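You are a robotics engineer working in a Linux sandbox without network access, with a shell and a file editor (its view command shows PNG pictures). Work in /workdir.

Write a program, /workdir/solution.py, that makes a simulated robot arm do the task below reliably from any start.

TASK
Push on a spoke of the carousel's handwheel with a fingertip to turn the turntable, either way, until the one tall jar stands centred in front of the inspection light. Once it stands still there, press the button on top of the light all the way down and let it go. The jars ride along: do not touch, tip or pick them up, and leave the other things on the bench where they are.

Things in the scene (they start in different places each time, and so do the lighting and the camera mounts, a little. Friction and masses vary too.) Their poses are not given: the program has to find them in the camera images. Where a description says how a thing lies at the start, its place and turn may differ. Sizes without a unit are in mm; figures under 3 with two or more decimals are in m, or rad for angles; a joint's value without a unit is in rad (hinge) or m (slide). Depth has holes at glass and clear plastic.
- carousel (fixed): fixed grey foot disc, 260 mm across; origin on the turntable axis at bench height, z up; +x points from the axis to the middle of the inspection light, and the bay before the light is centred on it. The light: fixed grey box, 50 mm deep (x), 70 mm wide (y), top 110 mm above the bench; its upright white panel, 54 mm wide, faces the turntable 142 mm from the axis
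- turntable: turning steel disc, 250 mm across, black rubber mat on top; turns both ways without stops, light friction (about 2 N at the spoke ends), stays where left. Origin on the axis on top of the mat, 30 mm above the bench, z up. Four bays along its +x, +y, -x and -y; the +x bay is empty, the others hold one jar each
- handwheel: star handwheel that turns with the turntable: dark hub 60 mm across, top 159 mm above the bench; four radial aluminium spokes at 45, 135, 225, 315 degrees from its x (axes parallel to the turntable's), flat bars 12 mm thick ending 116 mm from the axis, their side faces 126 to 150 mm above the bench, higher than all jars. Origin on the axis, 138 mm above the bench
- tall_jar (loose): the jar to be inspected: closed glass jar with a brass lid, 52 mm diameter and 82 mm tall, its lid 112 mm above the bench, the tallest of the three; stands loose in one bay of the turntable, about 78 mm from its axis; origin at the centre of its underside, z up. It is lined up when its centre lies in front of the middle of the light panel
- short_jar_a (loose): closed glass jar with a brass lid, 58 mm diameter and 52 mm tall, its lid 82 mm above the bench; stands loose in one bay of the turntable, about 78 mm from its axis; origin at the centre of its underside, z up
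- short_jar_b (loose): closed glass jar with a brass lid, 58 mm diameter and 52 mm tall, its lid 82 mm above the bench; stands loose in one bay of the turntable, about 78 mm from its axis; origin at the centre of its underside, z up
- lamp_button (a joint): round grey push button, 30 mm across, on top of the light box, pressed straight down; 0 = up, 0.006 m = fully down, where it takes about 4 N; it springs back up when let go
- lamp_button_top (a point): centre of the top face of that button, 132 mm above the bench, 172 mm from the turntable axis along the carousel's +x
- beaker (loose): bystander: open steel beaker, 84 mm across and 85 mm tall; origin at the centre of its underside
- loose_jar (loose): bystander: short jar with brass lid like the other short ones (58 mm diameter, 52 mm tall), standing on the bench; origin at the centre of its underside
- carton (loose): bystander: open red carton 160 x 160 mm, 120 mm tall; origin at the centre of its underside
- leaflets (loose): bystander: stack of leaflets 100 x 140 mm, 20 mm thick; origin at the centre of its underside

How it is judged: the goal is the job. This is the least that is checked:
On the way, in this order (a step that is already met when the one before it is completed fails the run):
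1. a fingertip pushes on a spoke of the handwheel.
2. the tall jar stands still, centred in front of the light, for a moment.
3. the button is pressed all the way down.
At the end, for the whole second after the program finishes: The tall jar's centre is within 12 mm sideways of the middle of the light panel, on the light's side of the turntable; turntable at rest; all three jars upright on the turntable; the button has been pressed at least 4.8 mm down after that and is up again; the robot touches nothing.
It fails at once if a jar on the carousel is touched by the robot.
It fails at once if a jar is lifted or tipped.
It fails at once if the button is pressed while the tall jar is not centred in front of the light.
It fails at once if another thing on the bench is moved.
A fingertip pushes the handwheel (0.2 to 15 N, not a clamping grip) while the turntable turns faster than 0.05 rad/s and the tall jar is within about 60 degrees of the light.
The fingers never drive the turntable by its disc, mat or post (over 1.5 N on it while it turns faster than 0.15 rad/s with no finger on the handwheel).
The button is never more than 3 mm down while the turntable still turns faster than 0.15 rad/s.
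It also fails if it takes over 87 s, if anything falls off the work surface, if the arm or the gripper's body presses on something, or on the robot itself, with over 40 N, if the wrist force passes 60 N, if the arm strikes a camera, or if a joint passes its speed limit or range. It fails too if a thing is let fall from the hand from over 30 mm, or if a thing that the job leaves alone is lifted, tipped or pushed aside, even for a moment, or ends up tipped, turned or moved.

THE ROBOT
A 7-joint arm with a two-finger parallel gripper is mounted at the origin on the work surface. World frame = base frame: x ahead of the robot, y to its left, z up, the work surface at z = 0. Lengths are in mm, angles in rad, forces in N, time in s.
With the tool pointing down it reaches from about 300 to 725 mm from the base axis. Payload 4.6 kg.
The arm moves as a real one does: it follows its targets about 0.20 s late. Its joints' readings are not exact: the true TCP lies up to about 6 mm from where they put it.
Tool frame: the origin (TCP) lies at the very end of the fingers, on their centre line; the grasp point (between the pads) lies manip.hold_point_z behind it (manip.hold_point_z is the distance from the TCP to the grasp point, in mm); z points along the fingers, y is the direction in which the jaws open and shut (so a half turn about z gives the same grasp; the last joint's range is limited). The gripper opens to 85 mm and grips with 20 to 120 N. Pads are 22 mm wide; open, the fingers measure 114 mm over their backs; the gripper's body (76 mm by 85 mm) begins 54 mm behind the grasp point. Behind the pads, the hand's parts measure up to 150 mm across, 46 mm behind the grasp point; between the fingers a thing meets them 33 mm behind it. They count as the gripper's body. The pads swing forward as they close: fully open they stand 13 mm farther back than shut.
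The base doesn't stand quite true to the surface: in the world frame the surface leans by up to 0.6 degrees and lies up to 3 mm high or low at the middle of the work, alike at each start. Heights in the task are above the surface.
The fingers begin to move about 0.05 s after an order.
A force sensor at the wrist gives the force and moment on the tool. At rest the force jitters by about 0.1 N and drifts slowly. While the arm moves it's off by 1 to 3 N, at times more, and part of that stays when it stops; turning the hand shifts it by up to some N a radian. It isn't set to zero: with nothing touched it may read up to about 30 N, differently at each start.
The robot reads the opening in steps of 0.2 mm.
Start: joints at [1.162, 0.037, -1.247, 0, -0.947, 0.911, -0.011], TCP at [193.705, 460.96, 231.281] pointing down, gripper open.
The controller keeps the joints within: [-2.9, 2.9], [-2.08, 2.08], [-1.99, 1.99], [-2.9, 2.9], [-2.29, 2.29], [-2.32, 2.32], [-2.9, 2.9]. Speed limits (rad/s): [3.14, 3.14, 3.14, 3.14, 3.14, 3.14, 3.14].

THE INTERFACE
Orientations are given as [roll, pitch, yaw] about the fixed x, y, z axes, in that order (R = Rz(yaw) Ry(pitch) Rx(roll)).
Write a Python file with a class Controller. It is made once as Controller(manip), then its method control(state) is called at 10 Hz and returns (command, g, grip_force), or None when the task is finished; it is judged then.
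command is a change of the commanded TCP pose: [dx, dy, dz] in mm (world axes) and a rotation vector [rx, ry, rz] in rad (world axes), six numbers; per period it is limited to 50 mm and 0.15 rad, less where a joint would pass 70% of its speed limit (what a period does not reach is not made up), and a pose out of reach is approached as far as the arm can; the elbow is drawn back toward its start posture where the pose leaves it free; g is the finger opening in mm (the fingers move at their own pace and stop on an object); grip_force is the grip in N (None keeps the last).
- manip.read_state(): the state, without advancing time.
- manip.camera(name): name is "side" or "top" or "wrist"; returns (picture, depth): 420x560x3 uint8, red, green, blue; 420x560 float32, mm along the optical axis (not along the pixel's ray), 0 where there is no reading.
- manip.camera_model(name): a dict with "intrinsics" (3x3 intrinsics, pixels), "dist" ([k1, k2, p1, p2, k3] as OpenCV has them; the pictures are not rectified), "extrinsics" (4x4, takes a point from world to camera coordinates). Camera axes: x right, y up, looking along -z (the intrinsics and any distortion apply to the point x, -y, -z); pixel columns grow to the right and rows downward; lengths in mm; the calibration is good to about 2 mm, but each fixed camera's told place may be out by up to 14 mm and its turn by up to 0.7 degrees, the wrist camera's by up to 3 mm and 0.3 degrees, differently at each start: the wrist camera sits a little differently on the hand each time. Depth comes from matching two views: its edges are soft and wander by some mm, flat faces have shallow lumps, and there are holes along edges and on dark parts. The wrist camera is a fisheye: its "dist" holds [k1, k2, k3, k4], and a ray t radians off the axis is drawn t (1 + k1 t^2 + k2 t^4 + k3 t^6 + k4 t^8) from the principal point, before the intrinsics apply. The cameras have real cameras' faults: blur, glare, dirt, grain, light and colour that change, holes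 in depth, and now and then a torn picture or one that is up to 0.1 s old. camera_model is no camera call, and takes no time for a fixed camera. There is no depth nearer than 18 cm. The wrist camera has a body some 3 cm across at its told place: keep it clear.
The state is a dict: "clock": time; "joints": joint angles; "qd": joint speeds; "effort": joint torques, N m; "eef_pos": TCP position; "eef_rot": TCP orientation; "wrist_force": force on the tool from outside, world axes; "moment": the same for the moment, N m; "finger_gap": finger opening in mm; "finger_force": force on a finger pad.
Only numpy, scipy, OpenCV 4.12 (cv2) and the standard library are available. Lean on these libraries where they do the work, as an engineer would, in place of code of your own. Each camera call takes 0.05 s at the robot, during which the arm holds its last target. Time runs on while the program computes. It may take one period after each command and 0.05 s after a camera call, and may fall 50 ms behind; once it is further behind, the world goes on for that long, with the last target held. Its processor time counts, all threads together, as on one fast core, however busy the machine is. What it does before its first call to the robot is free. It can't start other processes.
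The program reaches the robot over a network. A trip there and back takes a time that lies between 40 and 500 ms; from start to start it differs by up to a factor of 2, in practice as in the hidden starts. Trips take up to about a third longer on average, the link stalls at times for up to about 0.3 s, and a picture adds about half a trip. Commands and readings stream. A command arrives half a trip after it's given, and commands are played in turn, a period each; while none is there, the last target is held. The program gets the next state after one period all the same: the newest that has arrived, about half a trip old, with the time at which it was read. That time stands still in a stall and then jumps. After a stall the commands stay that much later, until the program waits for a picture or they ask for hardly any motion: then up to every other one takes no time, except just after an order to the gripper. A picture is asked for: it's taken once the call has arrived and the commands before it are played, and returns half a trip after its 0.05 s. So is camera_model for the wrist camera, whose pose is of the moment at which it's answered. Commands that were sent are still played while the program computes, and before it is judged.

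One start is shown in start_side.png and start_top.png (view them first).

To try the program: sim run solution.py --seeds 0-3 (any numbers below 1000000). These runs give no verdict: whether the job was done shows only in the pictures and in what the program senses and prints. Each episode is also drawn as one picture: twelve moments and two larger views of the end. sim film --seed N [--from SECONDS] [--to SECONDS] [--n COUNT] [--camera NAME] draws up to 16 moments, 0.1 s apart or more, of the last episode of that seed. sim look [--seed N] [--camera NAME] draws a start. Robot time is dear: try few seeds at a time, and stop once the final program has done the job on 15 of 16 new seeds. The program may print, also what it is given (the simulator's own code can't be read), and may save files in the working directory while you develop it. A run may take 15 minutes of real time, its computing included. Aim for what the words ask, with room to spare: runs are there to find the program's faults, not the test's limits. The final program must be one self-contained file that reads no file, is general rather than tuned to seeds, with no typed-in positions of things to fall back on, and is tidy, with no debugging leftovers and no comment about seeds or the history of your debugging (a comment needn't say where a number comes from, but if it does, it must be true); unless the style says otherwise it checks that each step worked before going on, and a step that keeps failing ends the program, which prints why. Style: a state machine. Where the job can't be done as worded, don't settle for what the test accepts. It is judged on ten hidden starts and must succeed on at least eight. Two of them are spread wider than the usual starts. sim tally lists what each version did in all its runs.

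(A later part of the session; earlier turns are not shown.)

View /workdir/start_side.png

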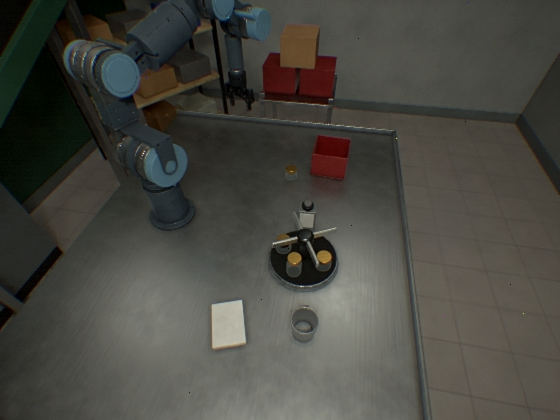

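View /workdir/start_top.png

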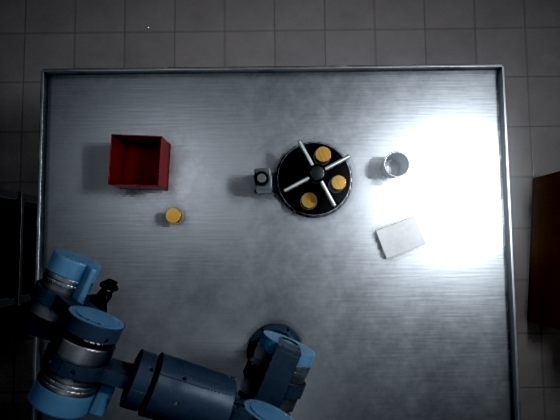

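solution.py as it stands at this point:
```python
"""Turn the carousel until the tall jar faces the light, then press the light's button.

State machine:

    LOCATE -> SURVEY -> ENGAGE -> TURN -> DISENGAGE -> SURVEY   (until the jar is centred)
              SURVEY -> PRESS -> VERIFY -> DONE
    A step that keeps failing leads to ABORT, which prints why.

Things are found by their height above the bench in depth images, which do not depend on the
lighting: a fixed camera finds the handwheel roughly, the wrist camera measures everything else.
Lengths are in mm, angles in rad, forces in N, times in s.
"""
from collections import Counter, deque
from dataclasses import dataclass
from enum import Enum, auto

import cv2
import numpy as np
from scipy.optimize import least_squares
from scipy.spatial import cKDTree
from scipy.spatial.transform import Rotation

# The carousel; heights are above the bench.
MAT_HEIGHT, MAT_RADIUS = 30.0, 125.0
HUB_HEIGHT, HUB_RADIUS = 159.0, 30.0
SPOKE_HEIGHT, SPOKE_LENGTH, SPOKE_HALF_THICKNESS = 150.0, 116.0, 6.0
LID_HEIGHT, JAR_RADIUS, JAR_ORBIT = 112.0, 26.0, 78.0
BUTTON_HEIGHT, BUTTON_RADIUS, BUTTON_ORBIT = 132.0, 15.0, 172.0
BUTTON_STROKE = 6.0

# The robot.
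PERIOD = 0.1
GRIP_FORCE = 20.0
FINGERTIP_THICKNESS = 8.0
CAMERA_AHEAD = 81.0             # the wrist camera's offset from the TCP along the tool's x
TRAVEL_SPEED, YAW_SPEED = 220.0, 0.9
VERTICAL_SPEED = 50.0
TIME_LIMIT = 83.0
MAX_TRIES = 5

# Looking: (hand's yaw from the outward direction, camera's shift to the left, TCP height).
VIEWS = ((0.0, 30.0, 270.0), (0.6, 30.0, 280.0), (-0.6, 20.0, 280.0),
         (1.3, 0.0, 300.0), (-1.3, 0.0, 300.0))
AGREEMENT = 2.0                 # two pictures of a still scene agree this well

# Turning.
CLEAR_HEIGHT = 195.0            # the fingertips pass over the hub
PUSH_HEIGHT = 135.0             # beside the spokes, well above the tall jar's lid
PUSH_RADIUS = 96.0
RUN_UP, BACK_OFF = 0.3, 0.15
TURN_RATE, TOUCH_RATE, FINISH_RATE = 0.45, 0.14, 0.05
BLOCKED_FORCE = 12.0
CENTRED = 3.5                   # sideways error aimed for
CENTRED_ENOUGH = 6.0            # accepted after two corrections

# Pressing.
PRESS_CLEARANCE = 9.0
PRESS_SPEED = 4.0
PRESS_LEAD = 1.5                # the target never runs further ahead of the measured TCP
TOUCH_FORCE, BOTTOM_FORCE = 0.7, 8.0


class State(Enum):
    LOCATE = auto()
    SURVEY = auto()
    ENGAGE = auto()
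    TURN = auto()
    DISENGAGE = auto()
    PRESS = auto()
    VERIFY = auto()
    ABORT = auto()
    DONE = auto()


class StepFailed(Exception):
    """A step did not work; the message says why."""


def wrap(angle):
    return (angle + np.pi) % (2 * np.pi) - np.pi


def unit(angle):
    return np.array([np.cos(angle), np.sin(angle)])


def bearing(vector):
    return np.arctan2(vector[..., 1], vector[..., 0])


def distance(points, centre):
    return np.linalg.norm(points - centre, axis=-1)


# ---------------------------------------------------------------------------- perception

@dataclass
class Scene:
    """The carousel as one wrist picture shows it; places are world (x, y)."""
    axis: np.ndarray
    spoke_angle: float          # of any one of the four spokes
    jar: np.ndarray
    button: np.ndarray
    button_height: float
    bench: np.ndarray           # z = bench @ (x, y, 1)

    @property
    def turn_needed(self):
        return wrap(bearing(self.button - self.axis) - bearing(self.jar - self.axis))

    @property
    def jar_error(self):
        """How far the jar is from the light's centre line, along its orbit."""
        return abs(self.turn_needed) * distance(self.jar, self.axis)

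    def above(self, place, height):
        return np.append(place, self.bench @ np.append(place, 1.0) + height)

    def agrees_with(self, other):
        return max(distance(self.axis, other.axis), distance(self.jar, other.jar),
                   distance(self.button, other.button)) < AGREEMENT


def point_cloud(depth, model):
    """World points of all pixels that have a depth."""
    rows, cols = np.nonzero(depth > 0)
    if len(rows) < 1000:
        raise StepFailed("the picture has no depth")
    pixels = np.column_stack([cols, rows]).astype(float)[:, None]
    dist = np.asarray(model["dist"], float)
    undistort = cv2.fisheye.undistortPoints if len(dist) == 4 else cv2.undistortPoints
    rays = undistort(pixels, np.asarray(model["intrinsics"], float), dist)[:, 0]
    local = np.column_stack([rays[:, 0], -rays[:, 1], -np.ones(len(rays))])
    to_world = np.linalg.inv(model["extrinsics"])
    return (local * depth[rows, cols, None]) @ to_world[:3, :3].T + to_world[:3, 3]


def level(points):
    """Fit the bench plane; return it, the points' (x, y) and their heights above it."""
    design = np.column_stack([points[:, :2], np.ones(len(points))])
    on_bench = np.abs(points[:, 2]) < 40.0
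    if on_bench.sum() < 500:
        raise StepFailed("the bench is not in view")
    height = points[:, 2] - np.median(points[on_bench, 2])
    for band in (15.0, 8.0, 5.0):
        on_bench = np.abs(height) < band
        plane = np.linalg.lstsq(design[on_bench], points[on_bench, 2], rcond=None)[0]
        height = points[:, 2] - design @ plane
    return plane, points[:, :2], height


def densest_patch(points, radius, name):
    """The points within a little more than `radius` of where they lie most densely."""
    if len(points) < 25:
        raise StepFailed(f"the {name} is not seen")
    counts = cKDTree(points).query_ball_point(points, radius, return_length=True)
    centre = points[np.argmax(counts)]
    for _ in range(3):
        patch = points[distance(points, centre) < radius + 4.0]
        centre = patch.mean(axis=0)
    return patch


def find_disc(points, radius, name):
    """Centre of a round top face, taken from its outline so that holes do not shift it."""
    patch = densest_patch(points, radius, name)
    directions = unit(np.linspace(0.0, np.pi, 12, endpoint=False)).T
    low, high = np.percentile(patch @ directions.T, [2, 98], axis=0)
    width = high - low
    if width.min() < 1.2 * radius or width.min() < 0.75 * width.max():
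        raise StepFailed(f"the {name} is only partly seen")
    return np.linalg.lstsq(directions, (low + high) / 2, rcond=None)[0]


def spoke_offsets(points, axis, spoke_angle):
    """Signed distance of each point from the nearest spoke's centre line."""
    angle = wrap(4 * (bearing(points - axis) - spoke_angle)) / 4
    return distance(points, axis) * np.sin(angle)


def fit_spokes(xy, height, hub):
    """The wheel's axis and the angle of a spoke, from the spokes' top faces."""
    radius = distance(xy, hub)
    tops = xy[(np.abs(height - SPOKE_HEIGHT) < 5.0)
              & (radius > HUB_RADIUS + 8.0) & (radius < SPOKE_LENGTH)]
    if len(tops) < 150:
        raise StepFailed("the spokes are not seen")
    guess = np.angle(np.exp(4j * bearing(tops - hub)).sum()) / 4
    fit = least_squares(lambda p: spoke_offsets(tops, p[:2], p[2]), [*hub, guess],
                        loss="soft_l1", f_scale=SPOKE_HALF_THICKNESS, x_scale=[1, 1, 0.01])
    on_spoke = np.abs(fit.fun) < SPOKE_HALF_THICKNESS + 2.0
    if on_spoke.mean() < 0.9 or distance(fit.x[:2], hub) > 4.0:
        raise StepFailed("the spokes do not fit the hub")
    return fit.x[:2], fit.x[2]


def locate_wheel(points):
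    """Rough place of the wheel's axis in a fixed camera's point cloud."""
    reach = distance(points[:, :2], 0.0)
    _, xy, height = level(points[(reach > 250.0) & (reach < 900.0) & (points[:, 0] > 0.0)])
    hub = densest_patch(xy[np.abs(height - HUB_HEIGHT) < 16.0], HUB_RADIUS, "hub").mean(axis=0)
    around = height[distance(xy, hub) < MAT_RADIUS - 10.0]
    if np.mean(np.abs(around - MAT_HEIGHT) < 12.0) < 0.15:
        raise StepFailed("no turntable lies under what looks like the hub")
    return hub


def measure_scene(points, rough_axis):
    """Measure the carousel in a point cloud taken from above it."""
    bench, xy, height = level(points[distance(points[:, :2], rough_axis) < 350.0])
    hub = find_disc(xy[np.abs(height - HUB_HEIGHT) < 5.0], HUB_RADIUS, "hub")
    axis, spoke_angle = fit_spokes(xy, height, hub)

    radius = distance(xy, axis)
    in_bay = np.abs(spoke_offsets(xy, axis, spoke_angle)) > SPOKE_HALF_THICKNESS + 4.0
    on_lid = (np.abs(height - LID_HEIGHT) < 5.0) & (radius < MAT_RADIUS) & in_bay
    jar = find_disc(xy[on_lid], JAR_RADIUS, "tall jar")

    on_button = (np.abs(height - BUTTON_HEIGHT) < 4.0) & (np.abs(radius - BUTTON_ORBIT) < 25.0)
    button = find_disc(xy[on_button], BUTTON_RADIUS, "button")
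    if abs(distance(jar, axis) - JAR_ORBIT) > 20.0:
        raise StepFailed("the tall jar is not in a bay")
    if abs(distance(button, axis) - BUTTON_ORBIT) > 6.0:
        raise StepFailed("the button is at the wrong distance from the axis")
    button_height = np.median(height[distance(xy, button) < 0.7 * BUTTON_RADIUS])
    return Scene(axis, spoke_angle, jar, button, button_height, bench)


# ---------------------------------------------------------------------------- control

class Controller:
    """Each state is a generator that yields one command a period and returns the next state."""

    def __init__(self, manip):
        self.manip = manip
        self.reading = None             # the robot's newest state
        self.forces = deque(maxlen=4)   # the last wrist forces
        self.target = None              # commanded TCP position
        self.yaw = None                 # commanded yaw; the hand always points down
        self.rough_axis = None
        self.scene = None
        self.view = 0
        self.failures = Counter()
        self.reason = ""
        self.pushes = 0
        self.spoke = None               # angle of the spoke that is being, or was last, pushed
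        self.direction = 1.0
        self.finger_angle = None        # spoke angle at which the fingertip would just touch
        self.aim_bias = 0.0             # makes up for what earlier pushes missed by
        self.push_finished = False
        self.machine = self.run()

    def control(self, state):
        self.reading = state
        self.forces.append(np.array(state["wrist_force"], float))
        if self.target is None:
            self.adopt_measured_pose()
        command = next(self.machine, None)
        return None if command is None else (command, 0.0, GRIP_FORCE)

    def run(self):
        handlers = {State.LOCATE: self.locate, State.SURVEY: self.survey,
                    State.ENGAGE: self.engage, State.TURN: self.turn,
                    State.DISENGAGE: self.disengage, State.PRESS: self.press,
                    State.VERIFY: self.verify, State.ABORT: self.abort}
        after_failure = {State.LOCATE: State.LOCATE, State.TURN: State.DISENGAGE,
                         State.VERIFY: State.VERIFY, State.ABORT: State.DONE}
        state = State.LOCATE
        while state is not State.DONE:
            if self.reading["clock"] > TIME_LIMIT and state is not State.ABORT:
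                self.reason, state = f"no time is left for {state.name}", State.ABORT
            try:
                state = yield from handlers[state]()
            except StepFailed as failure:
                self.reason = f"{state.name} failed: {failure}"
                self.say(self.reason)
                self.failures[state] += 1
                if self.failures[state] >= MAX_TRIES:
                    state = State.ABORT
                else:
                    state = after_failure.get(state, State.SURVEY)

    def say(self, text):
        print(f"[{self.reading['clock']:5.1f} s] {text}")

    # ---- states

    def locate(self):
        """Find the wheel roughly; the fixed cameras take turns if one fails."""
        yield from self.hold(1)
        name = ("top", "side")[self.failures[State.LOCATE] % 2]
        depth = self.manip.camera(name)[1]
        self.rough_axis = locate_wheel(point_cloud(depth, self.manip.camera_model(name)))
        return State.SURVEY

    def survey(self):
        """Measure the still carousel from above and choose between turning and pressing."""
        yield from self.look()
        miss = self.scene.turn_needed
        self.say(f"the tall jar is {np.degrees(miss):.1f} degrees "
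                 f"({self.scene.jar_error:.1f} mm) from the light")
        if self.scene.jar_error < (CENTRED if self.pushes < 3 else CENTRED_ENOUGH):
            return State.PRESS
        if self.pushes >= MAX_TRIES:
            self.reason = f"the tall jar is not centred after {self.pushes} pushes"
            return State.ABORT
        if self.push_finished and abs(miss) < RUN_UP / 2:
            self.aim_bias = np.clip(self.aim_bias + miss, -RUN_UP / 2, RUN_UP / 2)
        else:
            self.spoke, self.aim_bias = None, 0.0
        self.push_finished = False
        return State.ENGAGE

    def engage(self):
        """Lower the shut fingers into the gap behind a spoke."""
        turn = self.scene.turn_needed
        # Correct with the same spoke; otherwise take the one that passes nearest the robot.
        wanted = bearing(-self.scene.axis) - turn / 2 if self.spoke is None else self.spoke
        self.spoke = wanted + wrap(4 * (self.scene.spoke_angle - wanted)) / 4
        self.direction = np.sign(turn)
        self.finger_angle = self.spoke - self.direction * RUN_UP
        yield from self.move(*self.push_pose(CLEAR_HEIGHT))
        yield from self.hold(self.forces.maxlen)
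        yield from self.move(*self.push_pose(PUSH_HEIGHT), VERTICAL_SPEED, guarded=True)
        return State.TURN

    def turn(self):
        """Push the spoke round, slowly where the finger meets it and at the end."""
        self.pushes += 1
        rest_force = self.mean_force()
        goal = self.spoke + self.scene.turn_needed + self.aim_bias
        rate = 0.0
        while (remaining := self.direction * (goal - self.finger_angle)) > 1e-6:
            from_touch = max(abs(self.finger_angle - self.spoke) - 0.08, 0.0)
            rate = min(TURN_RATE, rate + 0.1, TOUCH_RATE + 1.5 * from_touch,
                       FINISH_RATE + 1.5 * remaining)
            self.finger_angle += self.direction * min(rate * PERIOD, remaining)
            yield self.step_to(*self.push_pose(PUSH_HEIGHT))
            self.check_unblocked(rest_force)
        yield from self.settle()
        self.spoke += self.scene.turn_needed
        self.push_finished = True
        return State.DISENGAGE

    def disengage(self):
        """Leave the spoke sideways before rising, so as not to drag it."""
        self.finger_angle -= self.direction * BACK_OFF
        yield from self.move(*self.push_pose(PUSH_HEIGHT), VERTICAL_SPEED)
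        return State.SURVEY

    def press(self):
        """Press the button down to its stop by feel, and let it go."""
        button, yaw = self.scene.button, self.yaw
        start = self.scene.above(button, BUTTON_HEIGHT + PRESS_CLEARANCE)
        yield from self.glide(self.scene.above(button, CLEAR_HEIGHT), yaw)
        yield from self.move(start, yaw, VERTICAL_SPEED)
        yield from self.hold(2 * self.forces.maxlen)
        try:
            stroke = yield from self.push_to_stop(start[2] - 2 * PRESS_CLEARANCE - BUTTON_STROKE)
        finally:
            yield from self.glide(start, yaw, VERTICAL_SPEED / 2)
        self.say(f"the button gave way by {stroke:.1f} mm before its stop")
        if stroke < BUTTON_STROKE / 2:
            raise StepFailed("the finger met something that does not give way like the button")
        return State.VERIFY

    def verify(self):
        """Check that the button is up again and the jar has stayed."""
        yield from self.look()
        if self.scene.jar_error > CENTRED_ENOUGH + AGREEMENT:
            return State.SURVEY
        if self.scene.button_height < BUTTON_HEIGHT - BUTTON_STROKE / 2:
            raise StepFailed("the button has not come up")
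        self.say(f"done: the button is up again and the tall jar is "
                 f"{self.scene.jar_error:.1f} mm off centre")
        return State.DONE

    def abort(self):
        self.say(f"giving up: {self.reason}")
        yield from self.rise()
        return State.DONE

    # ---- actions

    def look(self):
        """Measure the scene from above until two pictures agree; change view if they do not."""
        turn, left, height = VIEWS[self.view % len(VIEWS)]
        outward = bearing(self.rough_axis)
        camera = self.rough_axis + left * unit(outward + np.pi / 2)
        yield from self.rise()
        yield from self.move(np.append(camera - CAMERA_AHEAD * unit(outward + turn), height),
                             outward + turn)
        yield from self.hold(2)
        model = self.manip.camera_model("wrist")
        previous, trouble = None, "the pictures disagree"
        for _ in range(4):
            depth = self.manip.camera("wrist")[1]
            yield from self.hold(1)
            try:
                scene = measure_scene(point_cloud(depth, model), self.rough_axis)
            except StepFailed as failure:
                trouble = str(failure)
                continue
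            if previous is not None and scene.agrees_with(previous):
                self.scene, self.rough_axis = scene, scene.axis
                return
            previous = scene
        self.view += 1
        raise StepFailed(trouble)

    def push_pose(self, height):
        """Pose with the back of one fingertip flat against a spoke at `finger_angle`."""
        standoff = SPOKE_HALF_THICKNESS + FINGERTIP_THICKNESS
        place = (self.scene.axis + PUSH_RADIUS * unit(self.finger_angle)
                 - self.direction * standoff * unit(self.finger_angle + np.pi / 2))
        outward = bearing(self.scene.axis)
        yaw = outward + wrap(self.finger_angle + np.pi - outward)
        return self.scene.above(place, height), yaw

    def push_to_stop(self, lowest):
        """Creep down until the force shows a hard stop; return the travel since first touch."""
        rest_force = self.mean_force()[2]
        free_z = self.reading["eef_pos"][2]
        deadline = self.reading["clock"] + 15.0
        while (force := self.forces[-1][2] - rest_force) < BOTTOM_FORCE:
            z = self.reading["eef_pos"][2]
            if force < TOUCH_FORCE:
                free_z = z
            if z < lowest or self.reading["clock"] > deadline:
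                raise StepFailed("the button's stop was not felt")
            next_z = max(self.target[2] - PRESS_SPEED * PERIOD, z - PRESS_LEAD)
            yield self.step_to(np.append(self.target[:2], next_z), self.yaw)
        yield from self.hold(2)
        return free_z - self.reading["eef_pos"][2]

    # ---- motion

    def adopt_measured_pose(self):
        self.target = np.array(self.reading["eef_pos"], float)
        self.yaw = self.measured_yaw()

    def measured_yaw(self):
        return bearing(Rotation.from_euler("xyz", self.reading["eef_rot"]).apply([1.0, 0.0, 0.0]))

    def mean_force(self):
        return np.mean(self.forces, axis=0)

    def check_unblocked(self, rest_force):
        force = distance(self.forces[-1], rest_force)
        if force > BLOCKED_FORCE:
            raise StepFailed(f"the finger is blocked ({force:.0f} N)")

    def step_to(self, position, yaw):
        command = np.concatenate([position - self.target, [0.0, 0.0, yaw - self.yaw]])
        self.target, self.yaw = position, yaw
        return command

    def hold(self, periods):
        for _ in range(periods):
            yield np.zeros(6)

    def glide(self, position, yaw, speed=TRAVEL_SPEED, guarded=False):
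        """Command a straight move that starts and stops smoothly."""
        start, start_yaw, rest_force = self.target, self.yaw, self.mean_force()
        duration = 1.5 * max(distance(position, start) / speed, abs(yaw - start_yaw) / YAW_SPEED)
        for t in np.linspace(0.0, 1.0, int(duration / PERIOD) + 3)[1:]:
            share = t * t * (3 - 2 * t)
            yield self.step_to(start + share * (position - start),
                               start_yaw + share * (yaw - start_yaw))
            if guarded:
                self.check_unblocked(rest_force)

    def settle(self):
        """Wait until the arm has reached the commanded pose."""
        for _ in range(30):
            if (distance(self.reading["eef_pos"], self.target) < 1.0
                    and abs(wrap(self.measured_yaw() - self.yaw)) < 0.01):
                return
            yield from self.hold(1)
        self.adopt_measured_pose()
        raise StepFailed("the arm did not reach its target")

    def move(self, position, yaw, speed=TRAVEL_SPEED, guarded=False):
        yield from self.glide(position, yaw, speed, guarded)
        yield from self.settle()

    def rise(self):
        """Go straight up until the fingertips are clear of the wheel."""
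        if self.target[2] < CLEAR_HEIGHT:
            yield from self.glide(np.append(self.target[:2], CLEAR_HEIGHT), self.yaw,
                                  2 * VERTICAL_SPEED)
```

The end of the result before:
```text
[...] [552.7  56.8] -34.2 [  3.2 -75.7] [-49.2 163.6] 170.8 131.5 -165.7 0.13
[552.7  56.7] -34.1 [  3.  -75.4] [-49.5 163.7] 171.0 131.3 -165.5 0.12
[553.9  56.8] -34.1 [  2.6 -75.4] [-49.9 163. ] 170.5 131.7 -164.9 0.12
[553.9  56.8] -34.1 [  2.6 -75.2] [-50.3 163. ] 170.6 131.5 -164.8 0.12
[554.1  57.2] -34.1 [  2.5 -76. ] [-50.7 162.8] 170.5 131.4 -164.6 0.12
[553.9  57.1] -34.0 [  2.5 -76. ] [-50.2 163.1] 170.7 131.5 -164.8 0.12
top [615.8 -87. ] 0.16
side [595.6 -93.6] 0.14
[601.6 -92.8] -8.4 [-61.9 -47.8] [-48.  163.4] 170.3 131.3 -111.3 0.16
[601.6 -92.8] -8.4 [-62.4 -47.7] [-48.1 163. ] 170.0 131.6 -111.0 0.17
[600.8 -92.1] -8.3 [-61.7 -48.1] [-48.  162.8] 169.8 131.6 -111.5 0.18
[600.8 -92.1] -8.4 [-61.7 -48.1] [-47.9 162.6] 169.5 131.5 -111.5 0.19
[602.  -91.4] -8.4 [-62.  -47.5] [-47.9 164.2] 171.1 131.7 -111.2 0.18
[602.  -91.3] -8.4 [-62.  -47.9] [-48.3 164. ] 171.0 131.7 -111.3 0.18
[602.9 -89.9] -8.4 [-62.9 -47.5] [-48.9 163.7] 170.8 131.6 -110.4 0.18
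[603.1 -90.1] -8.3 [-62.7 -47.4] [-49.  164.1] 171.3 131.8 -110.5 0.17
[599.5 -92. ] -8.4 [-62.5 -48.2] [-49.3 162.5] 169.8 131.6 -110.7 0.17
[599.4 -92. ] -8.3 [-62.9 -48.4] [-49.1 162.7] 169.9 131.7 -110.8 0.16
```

```bash
cd /workdir; python3 - <<'E'
s=open('solution.py').read()
s=s.replace("""        try:
            stroke = yield from self.push_to_stop(start[2] - 2 * PRESS_CLEARANCE - BUTTON_STROKE)
        finally:
            yield from self.glide(start, yaw, VERTICAL_SPEED / 2)
""","""        stroke = yield from self.push_to_stop(start[2] - 2 * PRESS_CLEARANCE - BUTTON_STROKE)
        yield from self.glide(start, yaw, VERTICAL_SPEED / 2)
""")
open('solution.py','w').write(s)
E
cat > wrap.txt <<'E'

import pickle, time
_C=Controller
class _M:
    def __init__(s,m): s.m=m; s.rec=[]
    def camera(s,n):
        r=s.m.camera(n); s.rec.append((n,r)); return r
    def camera_model(s,n):
        r=s.m.camera_model(n); s.rec.append((n,r)); return r
class Controller(_C):
    def __init__(s,m):
        super().__init__(_M(m)); s.log=[]; s.phase=''
    def control(s,st):
        r=super().control(st)
        g=s.machine.gi_yieldfrom; ph=[]
        while g is not None: ph.append(g.__name__); g=g.gi_yieldfrom
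        s.log.append((st,s.target.copy(),s.yaw,'/'.join(ph),s.finger_angle,s.spoke,None if s.scene is None else dict(s.scene.__dict__)))
        if r is None: pickle.dump((s.log,s.manip.rec),open(f'/workdir/data/r_{time.time():.2f}.pkl','wb'))
        return r
E
cat solution.py wrap.txt > dbg.py; sim run dbg.py --seeds 0
cat > l.py <<'E'
import pickle,glob,sys,numpy as np
np.set_printoptions(precision=1,suppress=True,linewidth=160)
log,rec=pickle.load(open(sorted(glob.glob('data/r_*'))[int(sys.argv[1])],'rb'))
f0=None
for i,(st,t,y,ph,fa,sp,sc) in enumerate(log):
    if ph.startswith(tuple(sys.argv[2:])):
        if f0 is None or ph.endswith(('engage/hold','press/hold')): f0=st['wrist_force']
        if ph.startswith('turn') and i%3: continue
        print(f"{st['clock']:.2f}",ph,st['eef_pos'],f"{st['eef_pos'][2]-t[2]:.2f}",st['wrist_force']-f0,round(st['finger_force'],1),st['finger_gap'],round(fa-sp,2),st['joints'][6].round(2))
E
python3 l.py -1 turn press
```

```text
seed 0: ran (84.38 s, 0.07 s of it while the program computed)
  peaks (forces smoothed over 0.04 s; joint_speed as a share of its limit): {'wrist_N': 2.98, 'joint_speed': 0.31}
  printed:
    [  7.0 s] the tall jar is -99.8 degrees (134.7 mm) from the light
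    [ 25.2 s] the tall jar is 3.7 degrees (5.1 mm) from the light
    [ 40.3 s] the tall jar is -7.0 degrees (9.3 mm) from the light
    [ 53.9 s] the tall jar is 4.9 degrees (6.6 mm) from the light
    [ 68.9 s] the tall jar is -6.4 degrees (8.6 mm) from the light
    [ 82.9 s] the tall jar is 7.5 degrees (10.0 mm) from the light
    [ 82.9 s] giving up: the tall jar is not centred after 5 pushes
seed 0 drawn, picture: /workdir/pics/film_5_0.png
1 run
12.11 turn [ 527.6 -229.7  132.8] 0.33 [-0.2  0.   0.3] 0.0 0.0 0.24 -1.15
12.44 turn [ 527.  -229.4  132.2] -0.33 [-0.6  0.4  0.6] 0.0 0.0 0.14 -1.14
12.73 turn [ 521.6 -224.6  132.6] -0.00 [-0.5 -0.3  0.5] 0.0 0.0 0.08 -1.06
13.02 turn [ 516.2 -218.7  132.8] 0.10 [ 0.3 -0.6  0.1] 0.0 0.0 0.04 -0.98
13.34 turn [ 512.5 -213.9  132.9] 0.16 [ 0.  -0.2  0.4] 0.0 0.0 -0.0 -0.91
13.64 turn [ 510.1 -210.6  132.9] 0.18 [ 0.4 -2.2 -0.7] 0.9 -0.0 -0.04 -0.86
13.95 turn [ 507.7 -207.   133. ] 0.17 [-0.  -2.1 -0.2] 0.9 -0.0 -0.09 -0.81
14.22 turn [ 505.8 -203.8  133. ] 0.16 [ 0.8 -1.9 -0.6] 0.9 -0.0 -0.14 -0.77
14.54 turn [ 503.7 -199.9  133.1] 0.12 [ 0.7 -2.5 -0.7] 0.9 -0.0 -0.22 -0.72
14.83 turn [ 501.3 -195.   133.1] 0.07 [-0.1 -2.5 -1.3] 1.0 -0.0 -0.34 -0.66
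15.12 turn [ 498.3 -187.5  133.1] 0.00 [-0.2 -2.7 -1.2] 1.0 -0.0 -0.47 -0.56
15.45 turn [ 494.8 -175.   133.2] -0.00 [ 0.5 -2.6 -1.2] 1.0 -0.0 -0.61 -0.41
15.75 turn [ 493.  -162.1  133.3] 0.01 [ 0.8 -3.6 -1.9] 1.0 -0.0 -0.74 -0.25
16.02 turn [ 492.8 -150.5  133.4] 0.05 [-0.4 -3.8 -1.4] 1.0 -0.0 -0.88 -0.11
16.33 turn [ 494.4 -136.8  133.5] 0.08 [ 0.2 -3.8 -1.4] 1.0 -0.0 -1.01 0.06
16.64 turn [ 497.6 -123.8  133.5] 0.09 [ 1.  -4.3  0.8] 1.0 -0.0 -1.15 0.22
16.93 turn [ 502.1 -112.3  133.3] -0.05 [ 0.2 -4.5  1.2] 1.0 -0.0 -1.28 0.37
17.21 turn [ 508.2 -101.7  133.3] -0.01 [-0.3 -4.8  0.9] 1.0 -0.0 -1.42 0.52
17.53 turn [516.8 -90.5 133.3] -0.00 [-0.6 -4.1 -0.1] 1.0 -0.0 -1.55 0.69
17.85 turn [526.6 -80.9 133.2] -0.02 [-1.2 -4.1  0.9] 1.0 -0.0 -1.63 0.86
18.15 turn [535.9 -73.9 133.2] -0.06 [-2.2 -4.5  1.2] 0.9 -0.0 -1.69 0.99
18.38 turn [541.2 -70.7 133.2] -0.02 [-2.  -3.6  1.5] 0.9 -0.0 -1.72 1.06
18.74 turn [547.4 -67.6 133.3] 0.07 [-3.  -2.3 -0.5] 1.0 -0.0 -1.74 1.13
19.04 turn/settle/hold [550.4 -66.5 133.4] 0.22 [-3.  -2.4 -1. ] 0.9 -0.0 -1.74 1.17
31.33 turn [612.5 -61.6 132.8] 0.32 [-1.1 -3.   0.6] 0.0 0.0 -0.24 1.56
31.63 turn [612.  -61.4 132.2] -0.41 [-1.1 -2.9  0.5] 0.0 0.0 -0.14 1.55
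31.82 turn [609.  -60.8 132.4] -0.29 [-0.4 -2.9  0.6] 0.0 0.0 -0.08 1.52
32.24 turn [597.8 -59.1 132.9] 0.12 [-0.8 -2.9 -0. ] 0.0 0.0 -0.04 1.41
32.56 turn [592.1 -58.5 132.9] 0.16 [-0.8 -2.9  0.4] 0.0 0.0 0.0 1.35
32.83 turn [588.2 -58.4 133. ] 0.18 [ 1.1 -2.8 -0.2] 0.9 -0.0 0.04 1.31
33.14 turn [583.9 -58.7 133. ] 0.16 [ 1.4 -0.7 -0.5] 1.0 -0.0 0.09 1.26
33.45 turn [579.7 -59.1 133.1] 0.18 [ 0.6 -0.1  0. ] 1.0 -0.0 0.12 1.22
33.75 turn [575.7 -59.6 133.1] 0.19 [ 1.1 -0.8 -0.6] 1.0 -0.0 0.13 1.17
34.02 turn/settle/hold [572.9 -60.1 133.1] 0.22 [ 0.5 -1.1 -0.1] 0.9 -0.0 0.13 1.14
44.92 turn [515.7 -91.6 133.7] 0.42 [-0.1 -2.2  0.5] 0.0 0.0 0.24 0.67
45.22 turn [516.  -91.1 133.1] -0.15 [-0.4 -2.6  0.6] 0.0 0.0 0.14 0.68
45.52 turn [520.8 -86.4 133.2] -0.03 [-0.4 -2.9  0.4] 0.0 0.0 0.08 0.76
45.81 turn [526.9 -80.8 133.1] -0.07 [-0.3 -2.9  0.5] 0.0 0.0 0.04 0.86
46.09 turn [531.1 -77.4 133.4] 0.20 [-0.5 -3.1  0.3] 0.0 0.0 -0.0 0.92
46.42 turn [534.7 -74.8 133.4] 0.23 [-2.3 -4.1  0.6] 1.2 -0.0 -0.04 0.98
46.72 turn [538.2 -72.5 133.4] 0.26 [-2.7 -3.5  0.6] 0.9 -0.0 -0.09 1.02
47.02 turn [541.9 -70.4 133.4] 0.27 [-2.5 -3.4  0.4] 0.9 -0.0 -0.13 1.07
47.29 turn [545.1 -68.7 133.4] 0.28 [-2.6 -3.   0.4] 1.0 -0.0 -0.16 1.11
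47.62 turn [549.3 -66.7 133.4] 0.28 [-2.9 -2.7  0.3] 0.9 -0.0 -0.18 1.16
47.90 turn/settle/hold [551.8 -65.6 133.3] 0.26 [-2.4 -1.9  0.1] 0.9 -0.0 -0.18 1.19
59.76 turn [613.8 -61.5 132.9] 0.47 [-1.1 -3.2  0.4] 0.0 0.0 -0.27 1.58
60.03 turn [614.  -61.5 132.6] -0.01 [-1.2 -3.1  0.4] 0.0 0.0 -0.17 1.58
60.33 turn [609.2 -60.4 132.5] -0.12 [ 0.1 -3.3  0.6] 0.0 0.0 -0.1 1.53
60.63 turn [600.4 -59.  132.8] 0.10 [-0.7 -2.5  0.5] 0.0 0.0 -0.05 1.44
60.94 turn [593.9 -58.3 132.9] 0.17 [-0.1 -3.1  0.8] 0.0 0.0 -0.01 1.37
61.26 turn [589.5 -57.9 133. ] 0.23 [ 1.3 -4.1 -0.2] 0.9 -0.0 0.03 1.32
61.54 turn [585.4 -58.1 133. ] 0.19 [ 1.  -2.7  0.1] 0.9 -0.0 0.07 1.28
61.84 turn [581.3 -58.5 133.1] 0.18 [ 1.4 -2.2  0.4] 0.9 -0.0 0.1 1.24
62.15 turn [577.4 -58.9 133.1] 0.20 [ 1.1 -2.5  0.4] 0.9 -0.0 0.12 1.2
62.44 turn/settle/hold [574.8 -59.3 133.1] 0.22 [ 1.5 -1.7  0.3] 0.9 -0.0 0.12 1.17
73.35 turn [518.  -89.6 134.3] 0.90 [-0.1 -2.8  0.4] 0.0 0.0 0.29 0.71
73.66 turn [518.  -89.6 133.7] 0.35 [-0.  -2.3  0.5] 0.0 0.0 0.2 0.71
73.93 turn [519.4 -88.  132.9] -0.36 [ 0.4 -2.5  0.4] 0.0 0.0 0.12 0.74
74.26 turn [526.2 -81.8 133.2] -0.06 [-0.3 -3.4  0. ] 0.0 0.0 0.07 0.84
74.53 turn [531.3 -77.6 133.3] 0.06 [-1.  -2.4  1. ] 0.0 0.0 0.03 0.92
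74.85 turn [535.3 -74.9 133.5] 0.27 [-0.4 -2.7  0.3] 0.0 0.0 -0.02 0.98
75.15 turn [538.4 -72.8 133.4] 0.25 [-2.3 -2.6  1. ] 0.9 -0.0 -0.06 1.02
75.47 turn [542.3 -70.7 133.4] 0.27 [-2.8 -2.7  1. ] 1.0 -0.0 -0.1 1.07
75.76 turn [545.8 -68.8 133.4] 0.29 [-3.1 -1.7  1. ] 1.0 -0.0 -0.15 1.12
76.04 turn [549.5 -67.1 133.4] 0.28 [-3.2 -1.2  0.7] 1.0 -0.0 -0.18 1.16
76.35 turn [553.6 -65.4 133.4] 0.28 [-2.8 -1.1  0.7] 1.0 -0.0 -0.19 1.21
76.64 turn/settle/hold [556.2 -64.4 133.4] 0.26 [-3.4 -1.3  0.6] 1.0 -0.0 -0.19 1.24
```

```bash
cd /workdir; python3 - <<'E'
s=open('solution.py').read()
s=s.replace("FINGERTIP_THICKNESS = 8.0","FINGERTIP_THICKNESS = 14.0")
s=s.replace("""        self.aim_bias = 0.0             # makes up for what earlier pushes missed by
""","""        self.aim_bias = Counter()       # per direction, what earlier pushes missed by
""")
s=s.replace("""            self.aim_bias = np.clip(self.aim_bias + miss, -RUN_UP / 2, RUN_UP / 2)
        else:
            self.spoke, self.aim_bias = None, 0.0
""","""            self.aim_bias[self.direction] += miss
        else:
            self.spoke = None
            self.aim_bias.clear()
""")
s=s.replace("self.scene.turn_needed + self.aim_bias\n","self.scene.turn_needed + self.aim_bias[self.direction]\n")
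open('solution.py','w').write(s)
E
cat solution.py wrap.txt > dbg.py; sim run dbg.py --seeds 0; python3 l.py -1 press
```

```text
seed 0: ran (44.69 s, 0.07 s of it while the program computed)
  peaks (forces smoothed over 0.04 s; joint_speed as a share of its limit): {'wrist_N': 21.14, 'joint_speed': 0.31}
  printed:
    [  7.0 s] the tall jar is -99.8 degrees (134.7 mm) from the light
    [ 25.2 s] the tall jar is 0.2 degrees (0.3 mm) from the light
    [ 38.6 s] the button gave way by 6.6 mm before its stop
    [ 43.1 s] done: the button is up again and the tall jar is 0.5 mm off centre
seed 0 drawn, picture: /workdir/pics/film_6_0.png
1 run
25.25 press/glide [ 519.2 -105.6  270.3] 1.28 [0. 0. 0.] 0.0 0.0 0.15 0.05
25.36 press/glide [ 519.1 -105.6  270.3] 4.06 [-0.   0.3 -0.1] 0.0 0.0 0.15 0.05
25.44 press/glide [ 519.1 -105.6  270.3] 8.37 [-0.2  0.3 -0. ] 0.0 0.0 0.15 0.05
25.55 press/glide [ 519.2 -105.6  270.3] 13.94 [-0.2 -0.1  0.1] 0.0 0.0 0.15 0.05
25.65 press/glide [ 519.8 -105.5  269.8] 20.01 [-0.4 -0.   0.1] 0.0 0.0 0.15 0.05
25.72 press/glide [ 521.5 -104.6  269. ] 26.46 [-1.1  0.4  0.2] 0.0 0.0 0.15 0.05
25.78 press/glide [ 524.4 -102.9  267.7] 32.77 [-0.5  0.5  0.3] 0.0 0.0 0.15 0.05
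25.78 press/glide [ 524.4 -102.9  267.7] 40.54 [-0.5  0.5  0.3] 0.0 0.0 0.15 0.05
26.04 press/glide [547.  -89.  256.7] 37.15 [-0.3 -0.7  0. ] 0.0 0.0 0.15 0.09
26.14 press/glide [554.9 -84.  252.4] 40.07 [ 0.4 -0.1 -0.7] 0.0 0.0 0.15 0.1
26.26 press/glide [564.2 -78.3 248.3] 42.56 [-0.8 -0.2  0.4] 0.0 0.0 0.15 0.11
26.32 press/glide [571.1 -74.3 245.2] 44.96 [-0.4 -0.4 -0. ] 0.0 0.0 0.15 0.12
26.42 press/glide [584.8 -66.2 238.5] 42.62 [ 0.4 -0.7  0.3] 0.0 0.0 0.15 0.14
26.54 press/glide [603.5 -54.8 229.3] 36.16 [ 0.3  0.7 -0.3] 0.0 0.0 0.15 0.16
26.66 press/glide [621.1 -44.1 220.6] 28.46 [-0.2  1.8  0.9] 0.0 0.0 0.15 0.18
26.74 press/move/glide [633.1 -36.8 214.6] 22.95 [-0.8 -0.2  0. ] 0.0 0.0 0.15 0.19
26.83 press/move/glide [645.3 -29.2 208.5] 18.22 [-1.6  0.4 -0.4] 0.0 0.0 0.15 0.2
26.92 press/move/glide [655.  -23.2 203.6] 15.47 [-0.   0.9 -0.2] 0.0 0.0 0.15 0.21
26.92 press/move/glide [655.  -23.2 203.6] 18.28 [-0.   0.9 -0.2] 0.0 0.0 0.15 0.21
27.15 press/move/glide [672.8 -12.1 194.5] 12.54 [ 0.3 -0.   0.1] 0.0 0.0 0.15 0.23
27.23 press/move/glide [675.1 -10.7 193.3] 15.19 [-0.1  0.4  0.1] 0.0 0.0 0.15 0.23
27.35 press/move/glide [676.8  -9.8 192.3] 18.37 [-0.   0.2 -0.1] 0.0 0.0 0.15 0.23
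27.46 press/move/glide [677.2  -9.5 191.7] 22.07 [-0.1  0.1  0.2] 0.0 0.0 0.15 0.24
27.50 press/move/glide [677.3  -9.5 191.3] 26.21 [-0.1  0.5  0.7] 0.0 0.0 0.15 0.24
27.62 press/move/glide [677.5  -9.4 188.3] 27.66 [-0.2  0.2  0.7] 0.0 0.0 0.15 0.24
27.75 press/move/glide [677.4  -9.3 183.9] 27.66 [-0.3  0.1  0.5] 0.0 0.0 0.15 0.24
27.83 press/move/glide [677.5  -9.3 181.1] 28.95 [-0.5  0.6  0.2] 0.0 0.0 0.15 0.24
27.92 press/move/glide [677.5  -9.3 178. ] 29.74 [ 0.2 -0.2  0.2] 0.0 0.0 0.15 0.24
28.03 press/move/glide [677.7  -9.3 173.4] 28.47 [0.2 0.4 0.8] 0.0 0.0 0.15 0.24
28.15 press/move/glide [677.7  -9.3 168.4] 26.30 [ 0.4  0.3 -0.6] 0.0 0.0 0.15 0.24
28.24 press/move/glide [677.8  -9.3 164.4] 24.43 [-0.5  0.1 -0.2] 0.0 0.0 0.15 0.24
28.34 press/move/glide [677.8  -9.3 160. ] 21.43 [-0.3  0.6  0.4] 0.0 0.0 0.15 0.24
28.42 press/move/glide [677.8  -9.3 156.8] 18.68 [-0.8  0.2  0.8] 0.0 0.0 0.15 0.24
28.42 press/move/settle/hold [677.8  -9.3 156.8] 18.68 [-0.8  0.2  0.8] 0.0 0.0 0.15 0.24
28.42 press/move/settle/hold [677.8  -9.3 156.8] 18.68 [-0.8  0.2  0.8] 0.0 0.0 0.15 0.24
28.74 press/move/settle/hold [677.6  -9.3 145. ] 6.91 [-0.6  0.3  0.3] 0.0 0.0 0.15 0.24
28.82 press/move/settle/hold [677.6  -9.3 143.1] 5.01 [-0.2 -0.2 -0.2] 0.0 0.0 0.15 0.24
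28.93 press/move/settle/hold [677.6  -9.3 141.1] 3.04 [0.  0.3 0.2] 0.0 0.0 0.15 0.24
29.05 press/move/settle/hold [677.7  -9.3 139.9] 1.76 [-0.3  0.4  0.3] 0.0 0.0 0.15 0.24
29.15 press/move/settle/hold [677.6  -9.3 139.1] 1.04 [ 0.1 -0.   0.2] 0.0 0.0 0.15 0.24
29.20 press/hold [677.6  -9.3 138.9] 0.80 [0. 0. 0.] 0.0 0.0 0.15 0.24
29.35 press/hold [677.5  -9.3 138.5] 0.40 [0. 0. 0.] 0.0 0.0 0.15 0.24
29.45 press/hold [677.5  -9.3 138.4] 0.26 [0. 0. 0.] 0.0 0.0 0.15 0.24
29.52 press/hold [677.4  -9.3 138.3] 0.15 [0. 0. 0.] 0.0 0.0 0.15 0.24
29.63 press/hold [677.4  -9.3 138.2] 0.05 [0. 0. 0.] 0.0 0.0 0.15 0.24
29.70 press/hold [677.3  -9.3 138.1] -0.01 [0. 0. 0.] 0.0 0.0 0.15 0.24
29.83 press/hold [677.2  -9.3 138. ] -0.13 [0. 0. 0.] 0.0 0.0 0.15 0.24
29.93 press/hold [677.2  -9.3 137.9] -0.19 [0. 0. 0.] 0.0 0.0 0.15 0.24
30.05 press/push_to_stop [677.3  -9.3 138.1] 0.39 [0.  0.3 0. ] 0.0 0.0 0.15 0.24
30.15 press/push_to_stop [677.4  -9.3 138.2] 0.88 [-0.2 -0.2  0.2] 0.0 0.0 0.15 0.24
30.15 press/push_to_stop [677.4  -9.3 138.2] 1.28 [-0.2 -0.2  0.2] 0.0 0.0 0.15 0.24
30.36 press/push_to_stop [677.5  -9.3 138.3] 1.50 [-0.2 -0.2  0.1] 0.0 0.0 0.15 0.24
30.46 press/push_to_stop [677.5  -9.3 138.3] 1.50 [-0.  -0.1  0.3] 0.0 0.0 0.15 0.24
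30.54 press/push_to_stop [677.6  -9.3 138.2] 1.50 [ 0.1 -0.1  0.2] 0.0 0.0 0.15 0.24
30.65 press/push_to_stop [677.8  -9.3 138.2] 1.50 [0.1 0.1 0.2] 0.0 0.0 0.15 0.24
30.73 press/push_to_stop [678.   -9.3 138.1] 1.50 [-0.  -0.1  0.3] 0.0 0.0 0.15 0.24
30.86 press/push_to_stop [677.9  -9.3 137.7] 1.45 [-0.1  0.1  0.3] 0.0 0.0 0.15 0.24
30.94 press/push_to_stop [677.7  -9.3 137.4] 1.50 [-0.3 -0.3  0.5] 0.0 0.0 0.15 0.24
31.02 press/push_to_stop [677.7  -9.3 137.2] 1.50 [ 0.  -0.1  0.1] 0.0 0.0 0.15 0.24
31.15 press/push_to_stop [677.6  -9.3 137. ] 1.50 [-0.1 -0.1  0.4] 0.0 0.0 0.15 0.24
31.25 press/push_to_stop [677.6  -9.3 136.9] 1.50 [ 0.2 -0.  -0.1] 0.0 0.0 0.15 0.24
31.33 press/push_to_stop [677.6  -9.3 136.7] 1.50 [0.  0.1 0.4] 0.0 0.0 0.15 0.24
31.45 press/push_to_stop [677.5  -9.3 136.4] 1.50 [ 0.  -0.1  0.4] 0.0 0.0 0.15 0.24
31.53 press/push_to_stop [677.5  -9.3 136.2] 1.50 [ 0.1 -0.1  0.3] 0.0 0.0 0.15 0.24
31.63 press/push_to_stop [677.5  -9.3 136. ] 1.50 [ 0.  -0.   0.2] 0.0 0.0 0.15 0.24
31.75 press/push_to_stop [677.5  -9.3 135.8] 1.50 [-0.2  0.2  0.2] 0.0 0.0 0.15 0.24
31.82 press/push_to_stop [677.5  -9.3 135.7] 1.50 [0.2 0.  0.4] 0.0 0.0 0.15 0.24
31.82 press/push_to_stop [677.5  -9.3 135.7] 1.50 [0.2 0.  0.4] 0.0 0.0 0.15 0.24
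32.05 press/push_to_stop [677.5  -9.3 135.1] 1.34 [-0.1 -0.1  0.2] 0.0 0.0 0.15 0.24
32.14 press/push_to_stop [677.5  -9.3 134.9] 1.50 [-0.1 -0.1  0.4] 0.0 0.0 0.15 0.24
32.24 press/push_to_stop [677.5  -9.3 134.7] 1.50 [0.  0.1 0.1] 0.0 0.0 0.15 0.24
32.35 press/push_to_stop [677.5  -9.3 134.5] 1.50 [-0.3  0.1  0.1] 0.0 0.0 0.15 0.24
32.43 press/push_to_stop [677.5  -9.3 134.4] 1.50 [-0.  -0.1  0.2] 0.0 0.0 0.15 0.24
32.56 press/push_to_stop [677.5  -9.3 134.1] 1.50 [0.  0.1 0.2] 0.0 0.0 0.15 0.24
32.61 press/push_to_stop [677.5  -9.3 133.9] 1.50 [ 0.  -0.2  0.4] 0.0 0.0 0.15 0.24
32.74 press/push_to_stop [677.5  -9.2 133.6] 1.50 [0.1 0.2 0.3] 0.0 0.0 0.15 0.24
32.83 press/push_to_stop [677.5  -9.2 133.4] 1.50 [-0.1 -0.1  0.3] 0.0 0.0 0.15 0.24
32.95 press/push_to_stop [677.5  -9.2 133.2] 1.50 [ 0.1 -0.   0.2] 0.0 0.0 0.15 0.24
33.00 press/push_to_stop [677.5  -9.2 133.1] 1.50 [-0.2 -0.1  0.5] 0.0 0.0 0.15 0.24
33.14 press/push_to_stop [677.5  -9.2 132.7] 1.50 [0.1 0.1 0.2] 0.0 0.0 0.15 0.24
33.26 press/push_to_stop [677.5  -9.2 132.4] 1.50 [ 0.1 -0.   0.3] 0.0 0.0 0.15 0.24
33.33 press/push_to_stop [677.5  -9.2 132.2] 1.50 [-0.1  0.   0.2] 0.0 0.0 0.15 0.24
33.45 press/push_to_stop [677.5  -9.2 132. ] 1.50 [-0.1  0.2  0.4] 0.0 0.0 0.15 0.24
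33.56 press/push_to_stop [677.5  -9.2 131.8] 1.50 [ 0.1 -0.2  0.4] 0.0 0.0 0.15 0.24
33.65 press/push_to_stop [677.5  -9.2 131.6] 1.50 [0.1 0.1 0.4] 0.0 0.0 0.15 0.24
33.75 press/push_to_stop [677.5  -9.2 131.3] 1.50 [ 0.1 -0.2  0.2] 0.0 0.0 0.15 0.24
33.86 press/push_to_stop [677.5  -9.2 131.1] 1.50 [ 0.  -0.1  0.3] 0.0 0.0 0.15 0.24
33.95 press/push_to_stop [677.5  -9.2 130.8] 1.50 [-0.1 -0.1  0.4] 0.0 0.0 0.15 0.24
34.02 press/push_to_stop [677.5  -9.2 130.7] 1.50 [-0.3 -0.2  0.3] 0.0 0.0 0.15 0.24
34.15 press/push_to_stop [677.5  -9.2 130.4] 1.50 [ 0.3 -0.   0.3] 0.0 0.0 0.15 0.24
34.22 press/push_to_stop [677.5  -9.2 130.2] 1.50 [-0.2 -0.   0.2] 0.0 0.0 0.15 0.24
34.33 press/push_to_stop [677.5  -9.2 129.9] 1.50 [0.  0.1 0. ] 0.0 0.0 0.15 0.24
34.39 press/push_to_stop [677.5  -9.2 129.8] 1.50 [-0.2 -0.1  0.3] 0.0 0.0 0.15 0.24
34.56 press/push_to_stop [677.5  -9.2 129.5] 1.50 [-0.4  0.1  1. ] 0.5 0.0 0.15 0.24
34.62 press/push_to_stop [677.5  -9.2 129.4] 1.50 [-0.5 -0.1  1.3] 0.5 0.0 0.15 0.24
34.75 press/push_to_stop [677.5  -9.2 129.2] 1.50 [-0.3  0.   1.5] 0.6 0.0 0.15 0.24
34.86 press/push_to_stop [677.5  -9.2 128.9] 1.50 [-0.5  0.3  1.7] 0.6 0.0 0.15 0.24
34.94 press/push_to_stop [677.5  -9.2 128.6] 1.50 [-0.4 -0.   1.4] 0.7 0.0 0.15 0.24
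35.05 press/push_to_stop [677.5  -9.2 128.3] 1.50 [-0.5 -0.   1.6] 0.8 0.0 0.15 0.24
35.14 press/push_to_stop [677.5  -9.2 128.2] 1.50 [-0.4  0.1  1.8] 0.8 0.0 0.15 0.24
35.20 press/push_to_stop [677.5  -9.2 128.1] 1.50 [-0.8  0.1  1.9] 0.8 0.0 0.15 0.24
35.34 press/push_to_stop [677.5  -9.2 127.7] 1.50 [-0.7  0.   2.3] 0.9 0.0 0.15 0.24
35.45 press/push_to_stop [677.5  -9.2 127.4] 1.50 [-0.9  0.   2.3] 1.0 0.0 0.15 0.24
35.52 press/push_to_stop [677.5  -9.2 127.2] 1.50 [-0.8 -0.1  2.4] 1.0 0.0 0.15 0.24
35.65 press/push_to_stop [677.5  -9.2 127. ] 1.50 [-1.  -0.   2.4] 1.1 0.0 0.15 0.24
35.74 press/push_to_stop [677.5  -9.2 126.8] 1.50 [-1.1 -0.1  2.1] 1.1 0.0 0.15 0.24
35.85 press/push_to_stop [677.5  -9.2 126.5] 1.50 [-1.1  0.1  2.6] 1.2 0.0 0.15 0.24
35.92 press/push_to_stop [677.5  -9.2 126.3] 1.50 [-1.3  0.   2.7] 1.2 0.0 0.15 0.24
36.02 press/push_to_stop [677.5  -9.2 126.1] 1.50 [-1.4 -0.1  2.8] 1.3 0.0 0.15 0.24
36.13 press/push_to_stop [677.5  -9.2 125.9] 1.50 [-1.4 -0.   3. ] 1.3 0.0 0.15 0.24
36.25 press/push_to_stop [677.5  -9.2 125.6] 1.50 [-1.3  0.1  3.2] 1.4 0.0 0.15 0.24
36.35 press/push_to_stop [677.5  -9.2 125.4] 1.50 [-1.6 -0.1  3.2] 1.5 0.0 0.15 0.24
36.45 press/push_to_stop [677.5  -9.2 125.2] 1.50 [-1.5  0.1  3.2] 1.5 0.0 0.15 0.24
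36.50 press/push_to_stop [677.5  -9.2 125.1] 1.50 [-1.4  0.3  3.4] 1.5 0.0 0.15 0.24
36.64 press/push_to_stop [677.5  -9.2 124.7] 1.50 [-1.5  0.1  3.2] 1.6 0.0 0.15 0.24
36.75 press/push_to_stop [677.5  -9.2 124.5] 1.50 [-1.9  0.2  3.6] 1.7 0.0 0.15 0.24
36.84 press/push_to_stop [677.5  -9.2 124.3] 1.50 [-1.9  0.1  3.7] 1.7 0.0 0.15 0.24
36.90 press/push_to_stop [677.5  -9.2 124.1] 1.50 [-1.8  0.2  3.8] 1.7 0.0 0.15 0.24
37.03 press/push_to_stop [677.5  -9.2 123.9] 1.50 [-1.8  0.2  3.6] 1.8 0.0 0.15 0.24
37.14 press/push_to_stop [677.5  -9.2 123.6] 1.50 [-2.1  0.3  4.2] 1.9 0.0 0.15 0.24
37.23 press/push_to_stop [677.5  -9.2 123.4] 1.50 [-2.7  0.5  6.4] 3.0 0.0 0.15 0.24
37.36 press/push_to_stop/hold [677.5  -9.2 123.3] 1.43 [-3.8  0.5  9.3] 4.5 0.0 0.15 0.24
37.44 press/push_to_stop/hold [677.5  -9.2 123.3] 1.39 [-4.5  0.5 11.5] 5.6 0.0 0.15 0.24
37.56 press/glide [677.5  -9.2 123.2] 0.94 [-5.5  0.7 14.9] 7.3 0.0 0.15 0.24
37.63 press/glide [677.5  -9.2 123.2] -0.16 [-6.1  0.4 17.1] 8.4 0.0 0.15 0.24
37.76 press/glide [677.5  -9.2 123.1] -1.72 [-7.2  0.1 19.5] 9.6 0.0 0.15 0.24
37.85 press/glide [677.5  -9.2 123.1] -3.65 [-7.5 -0.  20.2] 9.9 0.0 0.15 0.24
37.95 press/glide [677.5  -9.2 123.1] -5.79 [-7.1  0.1 20.5] 9.9 0.0 0.15 0.24
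38.06 press/glide [677.5  -9.2 123.1] -7.99 [-6.7  0.3 20.1] 10.0 0.0 0.15 0.24
38.15 press/glide [677.5  -9.2 123.3] -9.96 [-5.1 -0.1 12.7] 6.2 0.0 0.15 0.24
38.23 press/glide [677.5  -9.2 123.7] -11.45 [-1.7 -0.5  3.9] 1.8 0.0 0.15 0.24
38.31 press/glide [677.5  -9.2 124.7] -11.98 [-0.6 -0.2  3.1] 1.6 0.0 0.15 0.24
38.43 press/glide [677.5  -9.2 127.2] -10.53 [-0.  -0.9  2.4] 1.0 0.0 0.15 0.24
38.55 press/glide [677.5  -9.2 129.7] -8.44 [-0.2  0.1  0.3] 0.0 0.0 0.15 0.24
```

View /workdir/pics/film_6_0.png

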